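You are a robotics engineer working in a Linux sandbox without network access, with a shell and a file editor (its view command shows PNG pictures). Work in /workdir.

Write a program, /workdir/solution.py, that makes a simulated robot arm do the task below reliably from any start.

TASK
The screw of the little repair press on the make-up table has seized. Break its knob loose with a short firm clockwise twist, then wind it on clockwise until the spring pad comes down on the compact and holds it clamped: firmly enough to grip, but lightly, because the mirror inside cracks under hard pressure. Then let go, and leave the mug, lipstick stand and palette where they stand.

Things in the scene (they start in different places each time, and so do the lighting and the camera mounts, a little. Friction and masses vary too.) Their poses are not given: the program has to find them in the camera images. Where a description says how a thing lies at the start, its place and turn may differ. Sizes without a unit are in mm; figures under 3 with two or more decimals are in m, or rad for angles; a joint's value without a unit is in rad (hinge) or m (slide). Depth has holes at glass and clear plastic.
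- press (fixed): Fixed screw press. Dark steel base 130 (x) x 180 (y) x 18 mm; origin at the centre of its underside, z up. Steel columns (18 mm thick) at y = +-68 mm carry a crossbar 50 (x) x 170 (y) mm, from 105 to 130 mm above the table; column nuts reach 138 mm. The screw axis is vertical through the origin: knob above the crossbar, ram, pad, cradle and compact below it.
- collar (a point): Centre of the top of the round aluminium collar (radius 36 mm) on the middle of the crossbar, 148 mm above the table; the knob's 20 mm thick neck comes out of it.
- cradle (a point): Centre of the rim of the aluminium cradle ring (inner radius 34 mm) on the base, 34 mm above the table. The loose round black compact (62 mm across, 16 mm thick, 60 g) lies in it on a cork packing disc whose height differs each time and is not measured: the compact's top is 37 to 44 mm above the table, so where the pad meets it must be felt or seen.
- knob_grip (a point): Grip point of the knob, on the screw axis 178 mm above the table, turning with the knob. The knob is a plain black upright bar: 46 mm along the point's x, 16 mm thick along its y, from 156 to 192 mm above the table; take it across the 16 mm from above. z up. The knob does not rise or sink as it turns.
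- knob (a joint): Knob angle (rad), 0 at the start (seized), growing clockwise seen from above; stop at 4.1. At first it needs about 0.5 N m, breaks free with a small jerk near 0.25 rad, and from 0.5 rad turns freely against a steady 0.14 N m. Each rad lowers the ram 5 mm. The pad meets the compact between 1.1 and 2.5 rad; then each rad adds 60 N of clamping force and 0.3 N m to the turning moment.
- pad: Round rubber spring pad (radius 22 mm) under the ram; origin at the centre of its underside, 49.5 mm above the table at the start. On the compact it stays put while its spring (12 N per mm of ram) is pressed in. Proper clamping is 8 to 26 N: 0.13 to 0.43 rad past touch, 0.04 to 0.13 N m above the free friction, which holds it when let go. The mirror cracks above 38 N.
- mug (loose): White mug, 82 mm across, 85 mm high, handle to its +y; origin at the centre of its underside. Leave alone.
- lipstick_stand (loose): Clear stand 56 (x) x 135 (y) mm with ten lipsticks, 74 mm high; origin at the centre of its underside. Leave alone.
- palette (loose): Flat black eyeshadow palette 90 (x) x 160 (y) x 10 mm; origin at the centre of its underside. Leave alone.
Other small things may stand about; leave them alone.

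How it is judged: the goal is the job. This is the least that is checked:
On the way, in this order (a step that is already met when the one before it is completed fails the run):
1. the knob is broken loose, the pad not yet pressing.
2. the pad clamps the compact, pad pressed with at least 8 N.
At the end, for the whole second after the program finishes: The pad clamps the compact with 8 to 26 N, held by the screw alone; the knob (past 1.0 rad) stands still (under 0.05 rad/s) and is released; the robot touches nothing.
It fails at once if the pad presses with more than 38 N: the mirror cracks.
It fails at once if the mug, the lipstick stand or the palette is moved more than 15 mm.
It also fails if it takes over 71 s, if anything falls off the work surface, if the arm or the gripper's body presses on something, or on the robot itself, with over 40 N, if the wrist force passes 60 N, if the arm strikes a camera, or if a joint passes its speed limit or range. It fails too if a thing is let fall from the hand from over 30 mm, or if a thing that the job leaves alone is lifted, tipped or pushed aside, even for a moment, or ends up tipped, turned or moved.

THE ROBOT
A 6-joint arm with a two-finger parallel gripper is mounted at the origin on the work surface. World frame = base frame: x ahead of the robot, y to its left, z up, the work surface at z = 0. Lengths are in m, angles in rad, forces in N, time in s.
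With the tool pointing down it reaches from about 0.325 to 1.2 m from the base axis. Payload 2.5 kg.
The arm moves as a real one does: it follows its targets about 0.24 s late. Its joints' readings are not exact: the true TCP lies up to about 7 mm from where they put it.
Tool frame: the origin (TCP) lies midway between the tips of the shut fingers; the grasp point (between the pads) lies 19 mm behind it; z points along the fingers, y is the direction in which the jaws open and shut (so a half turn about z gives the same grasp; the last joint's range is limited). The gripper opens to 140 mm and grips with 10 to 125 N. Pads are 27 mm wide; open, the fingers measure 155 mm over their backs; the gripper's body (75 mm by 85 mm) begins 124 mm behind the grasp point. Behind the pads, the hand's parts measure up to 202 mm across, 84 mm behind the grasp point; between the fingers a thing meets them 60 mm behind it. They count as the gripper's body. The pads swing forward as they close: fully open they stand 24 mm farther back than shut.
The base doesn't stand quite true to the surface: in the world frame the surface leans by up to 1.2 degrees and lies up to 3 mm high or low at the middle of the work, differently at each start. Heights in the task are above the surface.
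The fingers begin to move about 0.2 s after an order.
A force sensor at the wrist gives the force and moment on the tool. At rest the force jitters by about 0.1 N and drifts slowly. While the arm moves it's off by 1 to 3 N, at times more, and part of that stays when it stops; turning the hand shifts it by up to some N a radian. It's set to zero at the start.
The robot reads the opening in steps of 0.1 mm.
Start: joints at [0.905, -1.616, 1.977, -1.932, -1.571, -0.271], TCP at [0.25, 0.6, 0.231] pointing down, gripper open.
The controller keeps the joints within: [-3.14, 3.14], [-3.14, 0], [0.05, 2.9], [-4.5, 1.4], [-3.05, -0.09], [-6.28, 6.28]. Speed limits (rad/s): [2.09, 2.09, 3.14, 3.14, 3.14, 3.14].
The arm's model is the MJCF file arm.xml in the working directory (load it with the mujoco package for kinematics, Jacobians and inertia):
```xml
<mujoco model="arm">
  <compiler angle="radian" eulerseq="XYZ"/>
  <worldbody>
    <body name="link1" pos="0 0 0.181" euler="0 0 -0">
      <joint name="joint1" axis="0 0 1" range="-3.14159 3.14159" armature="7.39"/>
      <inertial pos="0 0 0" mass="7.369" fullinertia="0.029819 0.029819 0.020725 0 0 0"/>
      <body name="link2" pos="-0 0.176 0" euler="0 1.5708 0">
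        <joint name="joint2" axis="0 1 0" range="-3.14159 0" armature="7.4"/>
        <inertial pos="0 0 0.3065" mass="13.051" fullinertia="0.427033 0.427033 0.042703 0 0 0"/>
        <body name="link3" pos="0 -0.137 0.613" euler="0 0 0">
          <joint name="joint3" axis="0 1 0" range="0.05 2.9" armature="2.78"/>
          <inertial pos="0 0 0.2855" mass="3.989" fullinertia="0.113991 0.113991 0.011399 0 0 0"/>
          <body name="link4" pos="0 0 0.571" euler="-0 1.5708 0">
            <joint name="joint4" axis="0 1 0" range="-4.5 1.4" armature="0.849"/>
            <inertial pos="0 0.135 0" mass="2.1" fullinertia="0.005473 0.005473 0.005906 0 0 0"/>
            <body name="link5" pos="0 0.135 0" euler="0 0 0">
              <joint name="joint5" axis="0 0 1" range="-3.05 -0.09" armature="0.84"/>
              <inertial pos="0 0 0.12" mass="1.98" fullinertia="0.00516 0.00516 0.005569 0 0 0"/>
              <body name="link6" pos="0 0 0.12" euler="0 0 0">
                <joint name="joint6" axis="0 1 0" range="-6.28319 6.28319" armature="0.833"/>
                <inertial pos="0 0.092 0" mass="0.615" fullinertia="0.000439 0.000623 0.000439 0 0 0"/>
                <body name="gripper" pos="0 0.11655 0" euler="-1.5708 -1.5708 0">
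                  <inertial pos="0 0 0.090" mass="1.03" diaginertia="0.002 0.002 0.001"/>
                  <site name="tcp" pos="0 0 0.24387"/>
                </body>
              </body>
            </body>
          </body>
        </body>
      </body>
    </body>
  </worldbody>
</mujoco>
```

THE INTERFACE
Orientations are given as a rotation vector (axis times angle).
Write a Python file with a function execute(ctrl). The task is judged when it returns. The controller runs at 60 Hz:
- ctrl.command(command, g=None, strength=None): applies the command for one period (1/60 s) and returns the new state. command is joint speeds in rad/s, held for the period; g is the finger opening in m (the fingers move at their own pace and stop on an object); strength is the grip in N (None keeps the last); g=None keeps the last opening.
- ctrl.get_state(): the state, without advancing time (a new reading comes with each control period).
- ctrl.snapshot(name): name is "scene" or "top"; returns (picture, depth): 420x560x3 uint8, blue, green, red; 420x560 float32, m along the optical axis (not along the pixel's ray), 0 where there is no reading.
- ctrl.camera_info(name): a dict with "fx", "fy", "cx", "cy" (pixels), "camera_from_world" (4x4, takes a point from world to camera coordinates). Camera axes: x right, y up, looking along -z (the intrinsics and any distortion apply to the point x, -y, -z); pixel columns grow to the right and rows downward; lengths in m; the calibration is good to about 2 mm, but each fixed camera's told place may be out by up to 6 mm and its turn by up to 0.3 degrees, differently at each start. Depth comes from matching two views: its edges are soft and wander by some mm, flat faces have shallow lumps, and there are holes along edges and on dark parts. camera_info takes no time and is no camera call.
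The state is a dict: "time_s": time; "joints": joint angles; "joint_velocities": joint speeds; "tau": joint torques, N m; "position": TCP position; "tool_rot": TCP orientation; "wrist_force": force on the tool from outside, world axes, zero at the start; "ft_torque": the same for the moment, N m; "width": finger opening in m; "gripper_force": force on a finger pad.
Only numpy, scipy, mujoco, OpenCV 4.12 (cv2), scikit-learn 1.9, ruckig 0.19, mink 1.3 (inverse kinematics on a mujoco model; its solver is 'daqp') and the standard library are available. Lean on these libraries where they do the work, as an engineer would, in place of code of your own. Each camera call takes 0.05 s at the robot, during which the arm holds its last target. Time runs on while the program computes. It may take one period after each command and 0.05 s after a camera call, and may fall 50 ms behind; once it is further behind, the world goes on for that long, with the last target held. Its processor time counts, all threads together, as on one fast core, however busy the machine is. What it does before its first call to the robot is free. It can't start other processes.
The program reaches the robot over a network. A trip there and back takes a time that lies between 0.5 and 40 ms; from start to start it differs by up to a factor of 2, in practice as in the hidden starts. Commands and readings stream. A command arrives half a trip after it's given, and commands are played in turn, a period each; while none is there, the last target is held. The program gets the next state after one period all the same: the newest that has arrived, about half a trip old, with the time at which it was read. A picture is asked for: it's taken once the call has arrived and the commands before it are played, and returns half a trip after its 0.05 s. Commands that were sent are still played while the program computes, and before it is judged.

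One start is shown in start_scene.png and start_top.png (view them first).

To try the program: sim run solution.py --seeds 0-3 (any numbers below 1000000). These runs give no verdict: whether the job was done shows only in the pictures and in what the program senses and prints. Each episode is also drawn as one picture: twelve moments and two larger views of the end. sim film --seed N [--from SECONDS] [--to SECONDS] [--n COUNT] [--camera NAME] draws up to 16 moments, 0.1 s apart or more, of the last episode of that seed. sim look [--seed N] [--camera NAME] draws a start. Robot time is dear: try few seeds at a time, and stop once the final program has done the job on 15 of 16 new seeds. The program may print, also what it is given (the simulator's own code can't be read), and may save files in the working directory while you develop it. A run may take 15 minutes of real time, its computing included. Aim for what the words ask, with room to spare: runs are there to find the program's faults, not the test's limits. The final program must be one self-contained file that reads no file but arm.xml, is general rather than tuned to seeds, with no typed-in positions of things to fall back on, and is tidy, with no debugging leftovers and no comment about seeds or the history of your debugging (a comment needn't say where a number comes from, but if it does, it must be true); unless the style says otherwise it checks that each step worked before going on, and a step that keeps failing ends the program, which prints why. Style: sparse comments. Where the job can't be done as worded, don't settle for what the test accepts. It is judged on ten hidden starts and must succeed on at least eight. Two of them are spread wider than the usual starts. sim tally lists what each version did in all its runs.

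View /workdir/start_scene.png

View /workdir/start_top.png

```bash
cd /workdir; ls -la; cat arm.xml | head -5; sim --help; sim run --help; nproc
```

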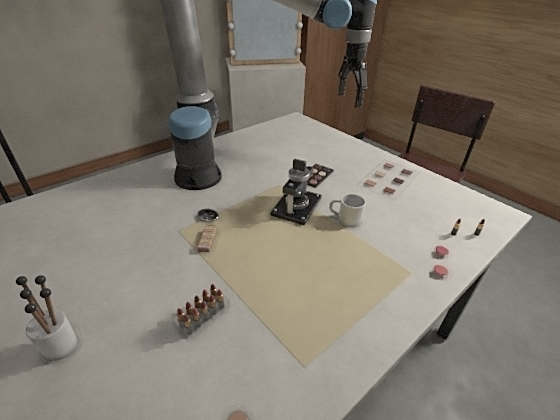

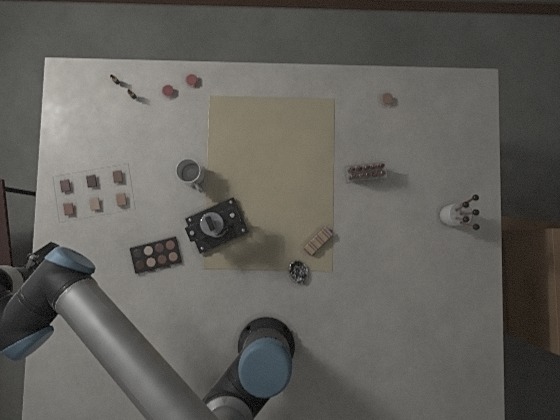

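```text
total 616
drwxr-xr-x  3 agent agent   4096 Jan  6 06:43 .
drwxr-xr-x 23 root  root    4096 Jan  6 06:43 ..
-rw-r--r--  1 agent agent   1916 Jan  1  1970 arm.xml
drwxr-xr-x  2 agent agent   4096 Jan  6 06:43 pics
-rw-r--r--  1 agent agent 309807 Jan  1  1970 start_scene.png
-rw-r--r--  1 agent agent 301912 Jan  1  1970 start_top.png
<mujoco model="arm">
  <compiler angle="radian" eulerseq="XYZ"/>
  <worldbody>
    <body name="link1" pos="0 0 0.181" euler="0 0 -0">
      <joint name="joint1" axis="0 0 1" range="-3.14159 3.14159" armature="7.39"/>
usage: sim [-h] {run,look,film,tally} ...

positional arguments:
  {run,look,film,tally}

options:
  -h, --help            show this help message and exit
usage: sim run [-h] [--seeds SEEDS] [--film] program

positional arguments:
  program

options:
  -h, --help     show this help message and exit
  --seeds SEEDS
  --film
4
```

```bash
cd /workdir; mkdir -p data; cat > probe.py <<'E'
import pickle,time,numpy as np,os
def execute(ctrl):
    d={}
    for n in('scene','top'):
        d[n]=[ctrl.snapshot(n) for _ in range(4)]
        d[n+'_i']=ctrl.camera_info(n)
    d['s']=ctrl.get_state()
    print(d['s'],d['scene_i'],d['top_i'])
    pickle.dump(d,open('data/p%d.pkl'%len(os.listdir('data')),'wb'))
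E
sim run probe.py --seeds 0; ls data pics; sim look --help
```

```text
seed 0: ran (1.77 s)
  peaks (forces smoothed over 0.04 s; joint_speed as a share of its limit): {'wrist_N': 0.04, 'joint_speed': 0.0}
  printed:
    {'time_s': 0.475, 'joints': array([ 0.90499601, -1.61629808,  1.97740428, -1.93189888, -1.57078942,
           -0.27099865]), 'joint_velocities': array([-1.28229962e-03, -1.38311471e-03, -3.21181197e-03,  9.08238232e-05,
            9.82088928e-04,  1.17308418e-03]), 'tau': array([-9.46011783e-03, -4.08474676e+01, -4.45246298e+01, -4.22400106e+00,
            5.33774820e-03, -8.21658795e-03]), 'position': array([0.25001275, 0.60000803, 0.23120948]), 'tool_rot': array([-2.61396777e+00, -1.74262527e+00,  8.82247094e-06]), 'wrist_force': array([ 0.01698458, -0.07473239, -0.21839369]), 'ft_torque': array([ 0.00782823,  0.00073531, -0.00088968]), 'gripper_force': 0.0, 'width': 0.13996799999999998} {'fx': 340.7315785101672, 'fy': 340.7315785101672, 'cx': 278.23103465862386, 'cy': 207.7841122635807, 'camera_from_world': array([[ 0.63011885,  0.7764212 ,  0.01097079, -0.29650173],
           [-0.48040003,  0.37869957,  0.79107677,  0.12125118],
           [ 0.61005414, -0.50374275,  0.6116185 , -1.39909583],
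           [ 0.        ,  0.        ,  0.        ,  1.        ]])} {'fx': 434.684493745874, 'fy': 434.684493745874, 'cx': 272.3481261053533, 'cy': 204.97294004290742, 'camera_from_world': array([[-0.00735628, -0.99992748, -0.00953506, -0.00268592],
           [ 0.9973045 , -0.00803245,  0.07293292, -0.48000013],
           [-0.07300422, -0.00897285,  0.99729127, -1.43844503],
           [ 0.        ,  0.        ,  0.        ,  1.        ]])}
1 run
data:
p0.pkl

pics:
usage: sim look [-h] [--seed SEED] [--camera CAMERA]

options:
  -h, --help       show this help message and exit
  --seed SEED
  --camera CAMERA
```

```bash
cd /workdir; sim run probe.py --seeds 1-7 | grep -v '^ '; ls data pics; cat > v.py <<'E'
import pickle,numpy as np,cv2,glob
def cloud(dep,ci):
    v,u=np.indices(dep.shape)
    p=np.stack([(u-ci['cx'])/ci['fx']*dep,-(v-ci['cy'])/ci['fy']*dep,-dep],-1)
    T=np.linalg.inv(ci['camera_from_world'])
    return p@T[:3,:3].T+T[:3,3]
def proj(P,ci):
    T=ci['camera_from_world'];p=np.asarray(P)@T[:3,:3].T+T[:3,3]
    return np.stack([ci['cx']+ci['fx']*p[...,0]/-p[...,2],ci['cy']-ci['fy']*p[...,1]/-p[...,2]],-1)
if __name__=='__main__':
  rows=[]
  for k in range(8):
    d=pickle.load(open(f'data/p{k}.pkl','rb'))
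    P=cloud(d['top'][0][1],d['top_i'])
    m=(P[...,2]>.12)&(P[...,2]<.2)&(P[...,0]>.25)&(abs(P[...,1])<.4)&(P[...,0]<.95)
    c=np.median(P[m],0);print(c,m.sum()); c[2]=.13
    r=[]
    for n in('top','scene'):
        u,v=proj(c,d[n+'_i']).astype(int)
        im=np.mean([x[0] for x in d[n]],0).astype(np.uint8)
        z=cloud(d[n][0][1],d[n+'_i'])[...,2]
        zc=cv2.applyColorMap(np.clip(z/.2*255,0,255).astype(np.uint8),cv2.COLORMAP_TURBO);zc[d[n][0][1]==0]=255
        for a in(im,zc): r.append(cv2.resize(a[v-40:v+40,u-40:u+40],None,fx=5,fy=5,interpolation=0))
    rows.append(np.hstack(r))
  cv2.imwrite('a.png',np.vstack(rows[:4]));cv2.imwrite('b.png',np.vstack(rows[4:]))
  cv2.imwrite('c.png',np.vstack([np.hstack([pickle.load(open(f'data/p{k}.pkl','rb'))['top'][0][0] for k in r]) for r in([0,1,2],[3,4,5],[5,6,7])]))
E
python v.py
```

View /workdir/a.png

View /workdir/b.png

View /workdir/c.png

```text
seed 1: ran (1.77 s)
seed 2: ran (1.77 s)
seed 3: ran (1.82 s)
seed 4: ran (1.82 s)
seed 5: ran (1.82 s)
seed 6: ran (1.77 s)
seed 7: ran (1.8 s)
7 run
data:
p0.pkl
p1.pkl
p2.pkl
p3.pkl
p4.pkl
p5.pkl
p6.pkl
p7.pkl

pics:
[0.60040671 0.0040063  0.14622551] 818
[ 0.43681139 -0.13268734  0.13372864] 636
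[ 0.55882174 -0.07940137  0.1369684 ] 707
[ 0.5550578  -0.06718341  0.13383638] 681
[0.46178468 0.20322899 0.13958803] 663
[ 0.66700692 -0.06097874  0.13480373] 542
[0.58934397 0.06333025 0.13847827] 761
[ 0.46743272 -0.04481867  0.13772664] 759
```

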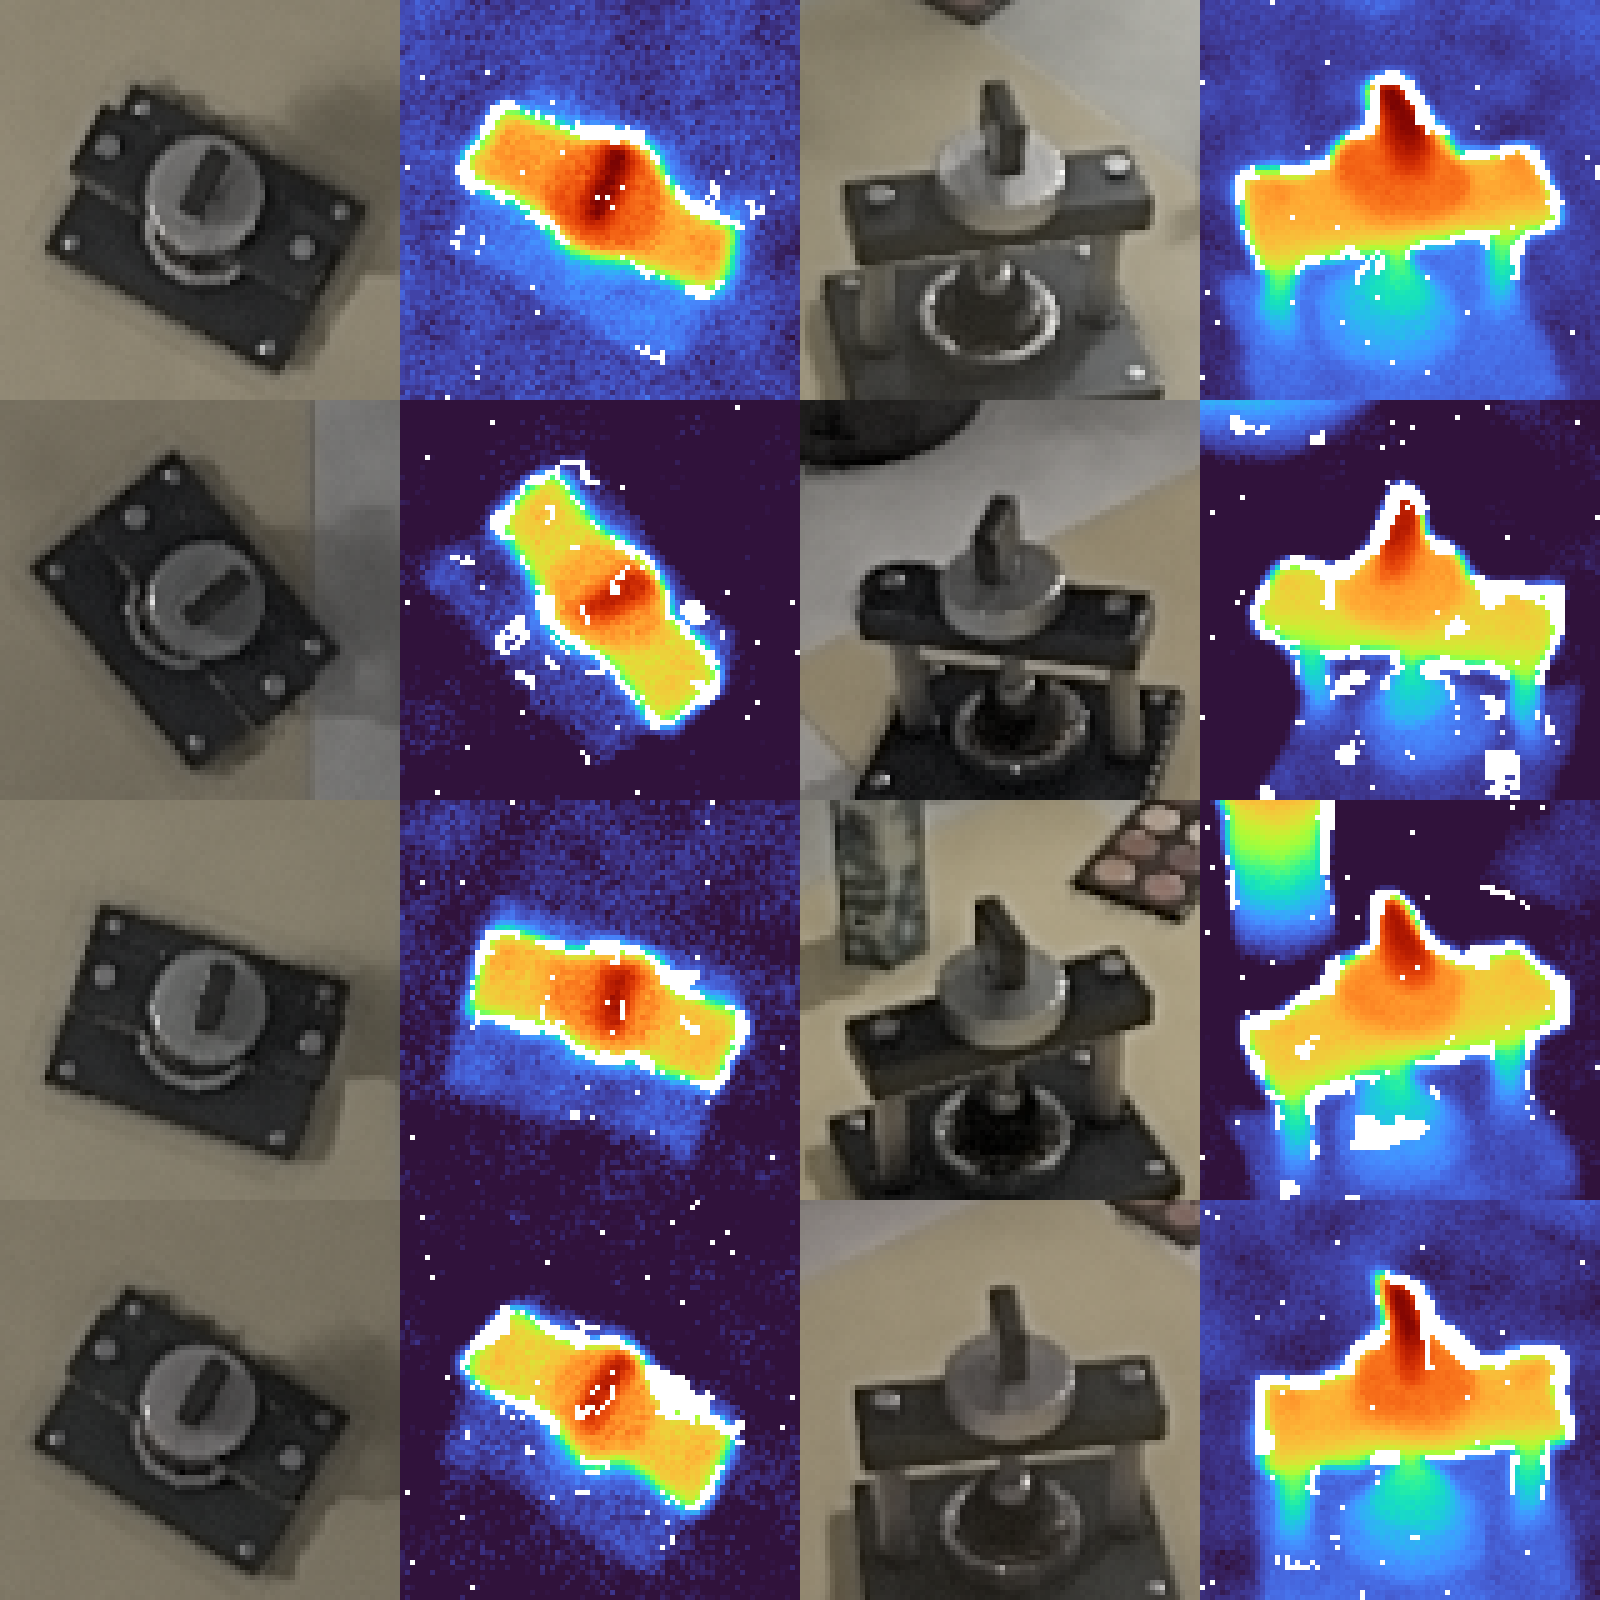

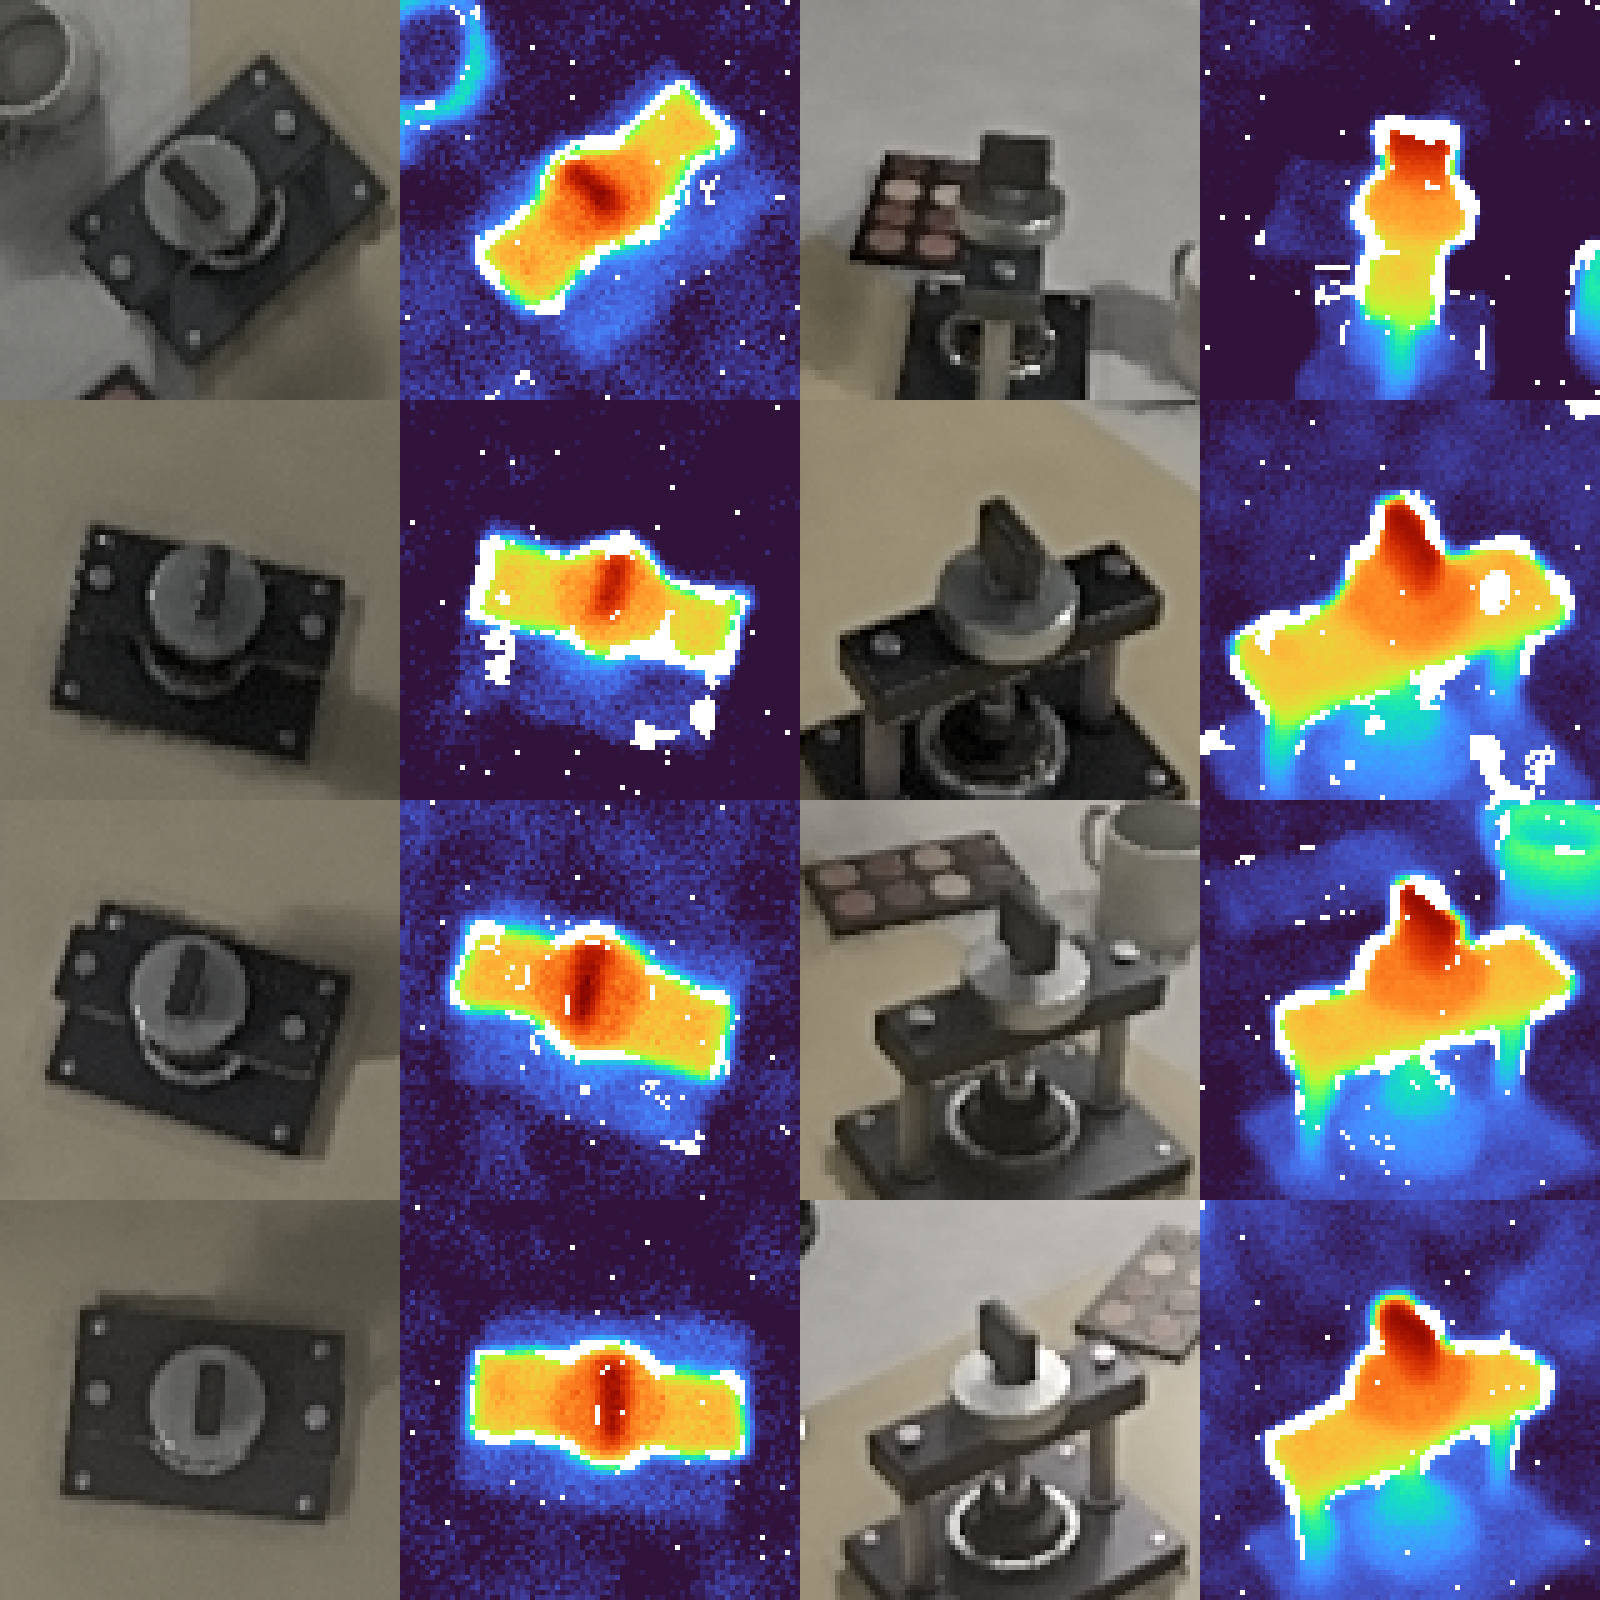

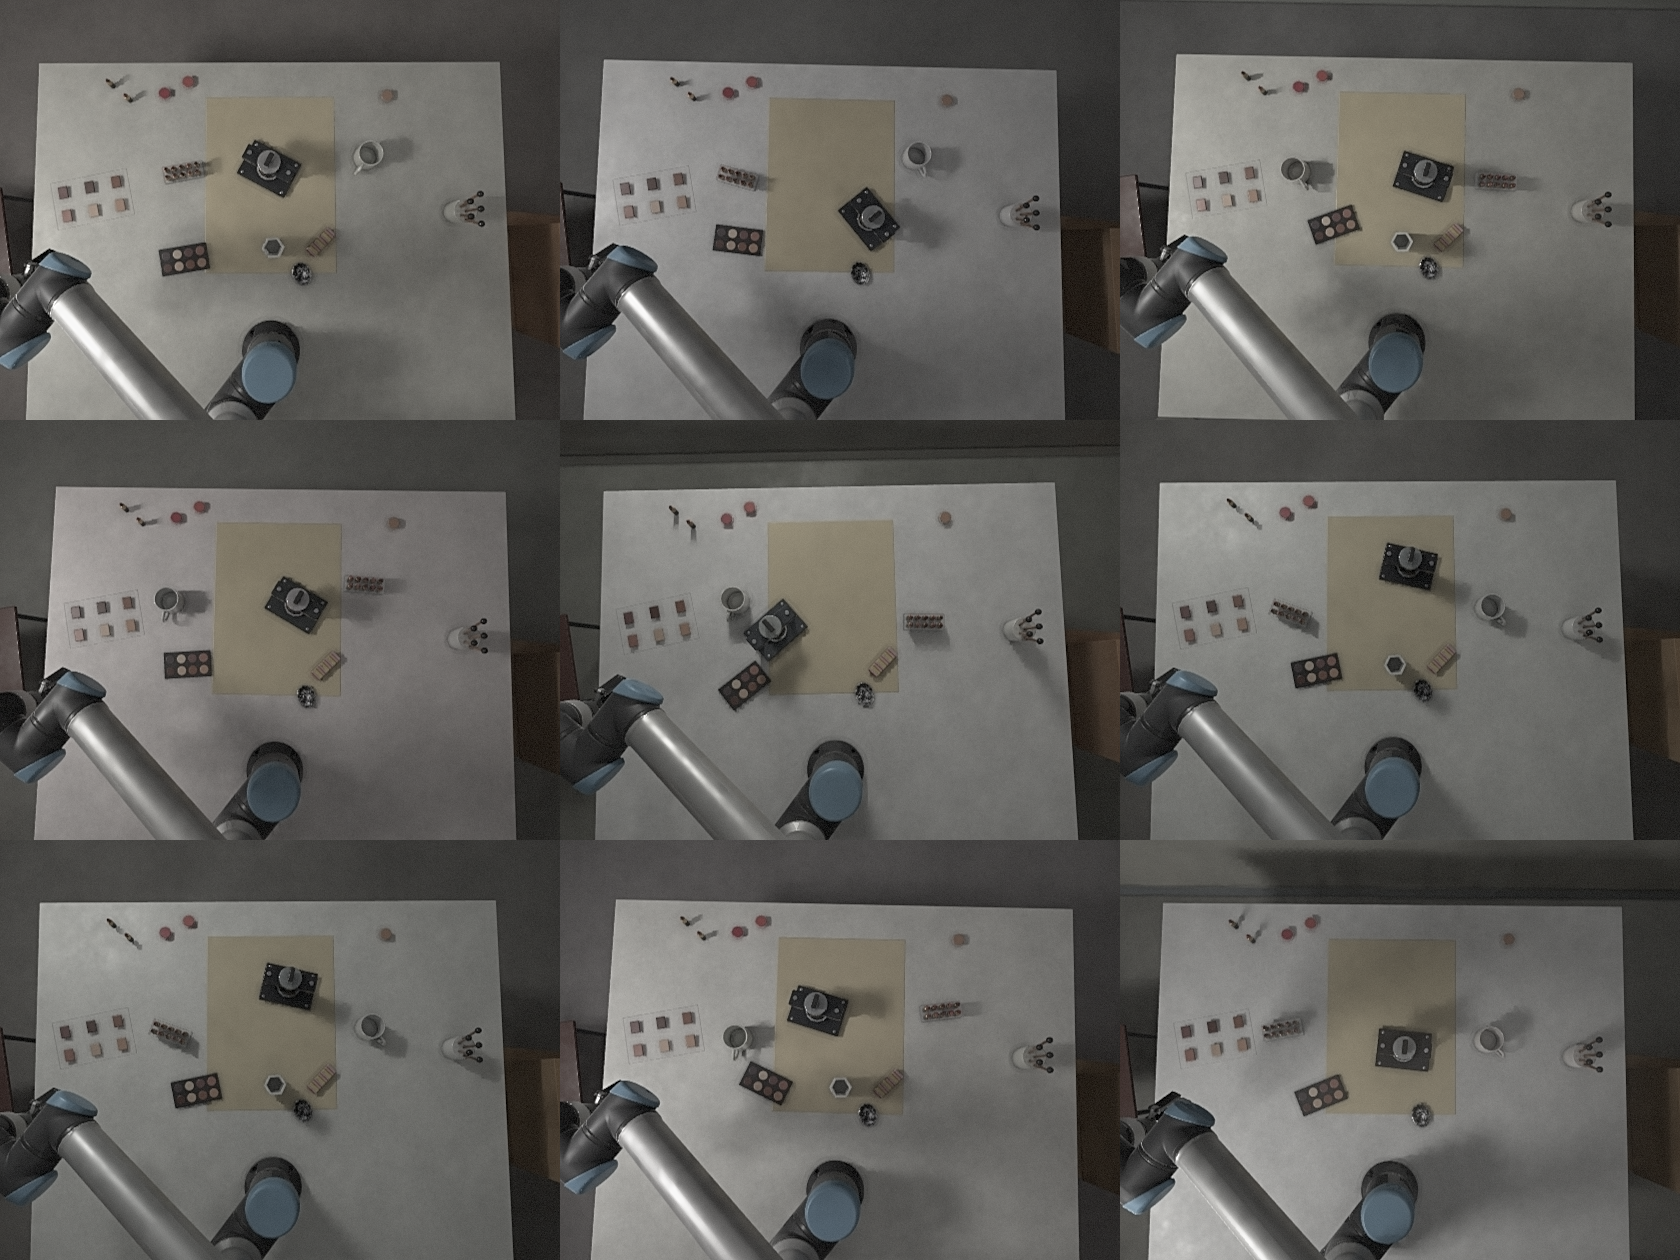

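```bash
cd /workdir; cat > percep.py <<'E'
import cv2
import mujoco
import numpy as np
from scipy import ndimage
from scipy.optimize import least_squares
from scipy.spatial.transform import Rotation

class Failure(Exception):
    pass

def point_cloud(ctrl, name, frames=3):
    """World points over the work area, from the mean of a few depth frames."""
    depths = np.array([ctrl.snapshot(name)[1] for _ in range(frames)])
    seen = (depths > 0).sum(0)
    v, u = np.nonzero(seen > frames // 2)
    d = depths.sum(0)[v, u] / seen[v, u]
    cam = ctrl.camera_info(name)
    local = np.c_[(u - cam["cx"]) / cam["fx"] * d, (cam["cy"] - v) / cam["fy"] * d, -d]
    world_from_camera = np.linalg.inv(cam["camera_from_world"])
    p = local @ world_from_camera[:3, :3].T + world_from_camera[:3, 3]
    return p[(p[:, 0] > 0.15) & (p[:, 0] < 1.1) & (abs(p[:, 1]) < 0.65) & (p[:, 2] > -0.04) & (p[:, 2] < 0.25)]


def fit_table(points):
    """Plane z = a x + b y + c."""
    p = points[(points[:, 2] < 0.04) & (points[:, 0] < 0.85) & (abs(points[:, 1]) < 0.45)][::7]
    if len(p) < 500:
        raise Failure("the table is not in view")
    basis = np.c_[p[:, :2], np.ones(len(p))]
    return least_squares(lambda k: basis @ k - p[:, 2], np.zeros(3), loss="cauchy", f_scale=0.003).x


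def above_table(points, plane):
    return np.c_[points[:, :2], points[:, 2] - points[:, :2] @ plane[:2] - plane[2]]


def press_distance(pose, points):
    """Signed distance of points from the crossbar, collar and knob at pose (x, y, z, yaw)."""
    p = Rotation.from_euler("z", -pose[3]).apply(points - pose[:3])

    def solid(q):
        return np.linalg.norm(np.maximum(q, 0), axis=1) + np.minimum(q.max(1), 0)

    crossbar = solid(abs(p - [0, 0, 0.1175]) - [0.025, 0.085, 0.0125])
    collar = solid(np.c_[np.hypot(p[:, 0], p[:, 1]) - 0.036, abs(p[:, 2] - 0.139) - 0.009])
    knob = solid(abs(p - [0, 0, 0.174]) - [0.023, 0.008, 0.018])
    return np.min([crossbar, collar, knob], axis=0)


def refine_press(pose, points):
    """Fitted pose, and the number of points that lie on the model."""
    near = points[(np.linalg.norm(points[:, :2] - pose[:2], axis=1) < 0.105) & (points[:, 2] > 0.108)]
    if len(near) < 100:
        return pose, 0
    fit = least_squares(press_distance, pose, args=(near,), loss="cauchy", f_scale=0.004,
                        x_scale=[1, 1, 1, 15], max_nfev=30)
    return fit.x, int((abs(fit.fun) < 0.005).sum())


def search_press(points):
    """Coarse pose: match the outline of crossbar and collar against the map of tall points."""
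    cell = 0.004
    tall = points[(points[:, 2] > 0.11) & (points[:, 2] < 0.205)]
    origin = points[:, :2].min(0) - 0.12
    grid = np.zeros(((points[:, :2].max(0) + 0.12 - origin) / cell).astype(int), np.float32)
    grid[tuple(np.round((tall[:, :2] - origin) / cell).astype(int).T)] = 1
    x, y = np.mgrid[-26:27, -26:27] * cell
    best = (-np.inf, None)
    for yaw in np.arange(0, np.pi, np.pi / 24):
        along, across = x * np.cos(yaw) + y * np.sin(yaw), y * np.cos(yaw) - x * np.sin(yaw)
        shape = ((abs(along) < 0.025) & (abs(across) < 0.085)) | (np.hypot(x, y) < 0.036)
        rim = ndimage.binary_dilation(shape, iterations=4) & ~shape
        kernel = shape / shape.sum() - rim / rim.sum()
        score = cv2.filter2D(grid, -1, kernel.astype(np.float32))
        index = np.unravel_index(score.argmax(), score.shape)
        if score[index] > best[0]:
            best = (score[index], np.r_[origin + np.array(index) * cell, 0, yaw])
    return best
E
cat > t.py <<'E'
from percep import *
import pickle,time
np.set_printoptions(precision=4,suppress=True)
class C:
    def __init__(s,d):s.d=d;s.k=0
    def snapshot(s,n):s.k+=1;return s.d[n][s.k%4]
    def camera_info(s,n):return s.d[n+'_i']
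for k in range(8):
    c=C(pickle.load(open(f'data/p{k}.pkl','rb')));t=time.process_time()
    for n in('top','scene'):
        P=point_cloud(c,n);pl=fit_table(P);P=above_table(P,pl)
        if n=='top':sc,p0=search_press(P);print(k,sc,p0)
        p,m=refine_press(p0,P);print('   ',n,p,m,'plane',pl,pl@[.55,0,1])
    print(time.process_time()-t)
E
python t.py
```

```text
0 0.8025352 [0.606 0.006 0.    2.618]
    top [ 0.6042  0.0044 -0.0037  2.5333] 679 plane [-0.0008  0.0134  0.0137] 0.013261043936323378
    scene [0.5956 0.0057 0.0002 2.6455] 1017 plane [-0.006   0.0164  0.0123] 0.008992638498434631
0.5865665219999999
1 0.8251712 [ 0.442  -0.134   0.      2.2253]
    top [ 0.4432 -0.1398 -0.0004  2.2763] 666 plane [ 0.0066  0.0151 -0.0061] -0.002493699351563298
    scene [ 0.4258 -0.1257 -0.      2.2505] 885 plane [ 0.0037  0.0203 -0.005 ] -0.0028958031921143394
0.608428033
2 0.79796207 [ 0.562  -0.082   0.      2.8798]
    top [ 0.567  -0.0813  0.0009  2.874 ] 610 plane [ 0.0197  0.003  -0.0096] 0.0012434718686245329
    scene [ 0.5555 -0.0774 -0.0006  2.8336] 1003 plane [ 0.0208  0.0047 -0.0118] -0.0003200894243805454
0.6083043859999999
3 0.8704401 [ 0.558 -0.066  0.     2.618]
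    top [ 0.5597 -0.0661 -0.0006  2.6221] 709 plane [-0.0129 -0.003   0.0046] -0.0025090359509047228
    scene [ 0.5547 -0.0603  0.0004  2.6101] 964 plane [-0.0159 -0.0015  0.0149] 0.00609727428805454
0.5791150939999996
4 0.7714202 [0.466  0.206  0.     0.6545]
    top [ 0.4666  0.2013 -0.0025  0.5916] 618 plane [-0.0194  0.0057  0.0116] 0.0009477749514488331
    scene [0.4721 0.2048 0.0007 0.7027] 477 plane [-0.0163  0.0037  0.0011] -0.007876747503498331
0.5990737320000004
5 0.7764027 [ 0.67   -0.066   0.      2.8798]
    top [ 0.6746 -0.0643 -0.0007  2.9327] 633 plane [-0.0001  0.0177 -0.0046] -0.004659648883993497
    scene [ 0.6701 -0.0636 -0.0015  2.9173] 1155 plane [-0.0031  0.0164  0.0054] 0.003705791402233013
0.5617551460000003
6 0.815765 [0.594  0.07   0.     2.8798]
    top [0.5935 0.0697 0.     2.9921] 703 plane [ 0.0128  0.0165 -0.0059] 0.0010882509995063785
    scene [0.5865 0.0792 0.0001 2.8519] 911 plane [ 0.0056  0.0183 -0.0024] 0.0007562309358902378
0.58850903
7 0.8472742 [ 0.466  -0.05    0.      3.0107]
    top [ 0.4667 -0.0452 -0.0003  2.949 ] 681 plane [-0.0144 -0.0007  0.0077] -0.0001975760829365002
    scene [ 0.4679 -0.0407 -0.0009  3.0442] 853 plane [-0.0127  0.0047  0.0098] 0.0027889337569952074
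0.5742153429999997
```

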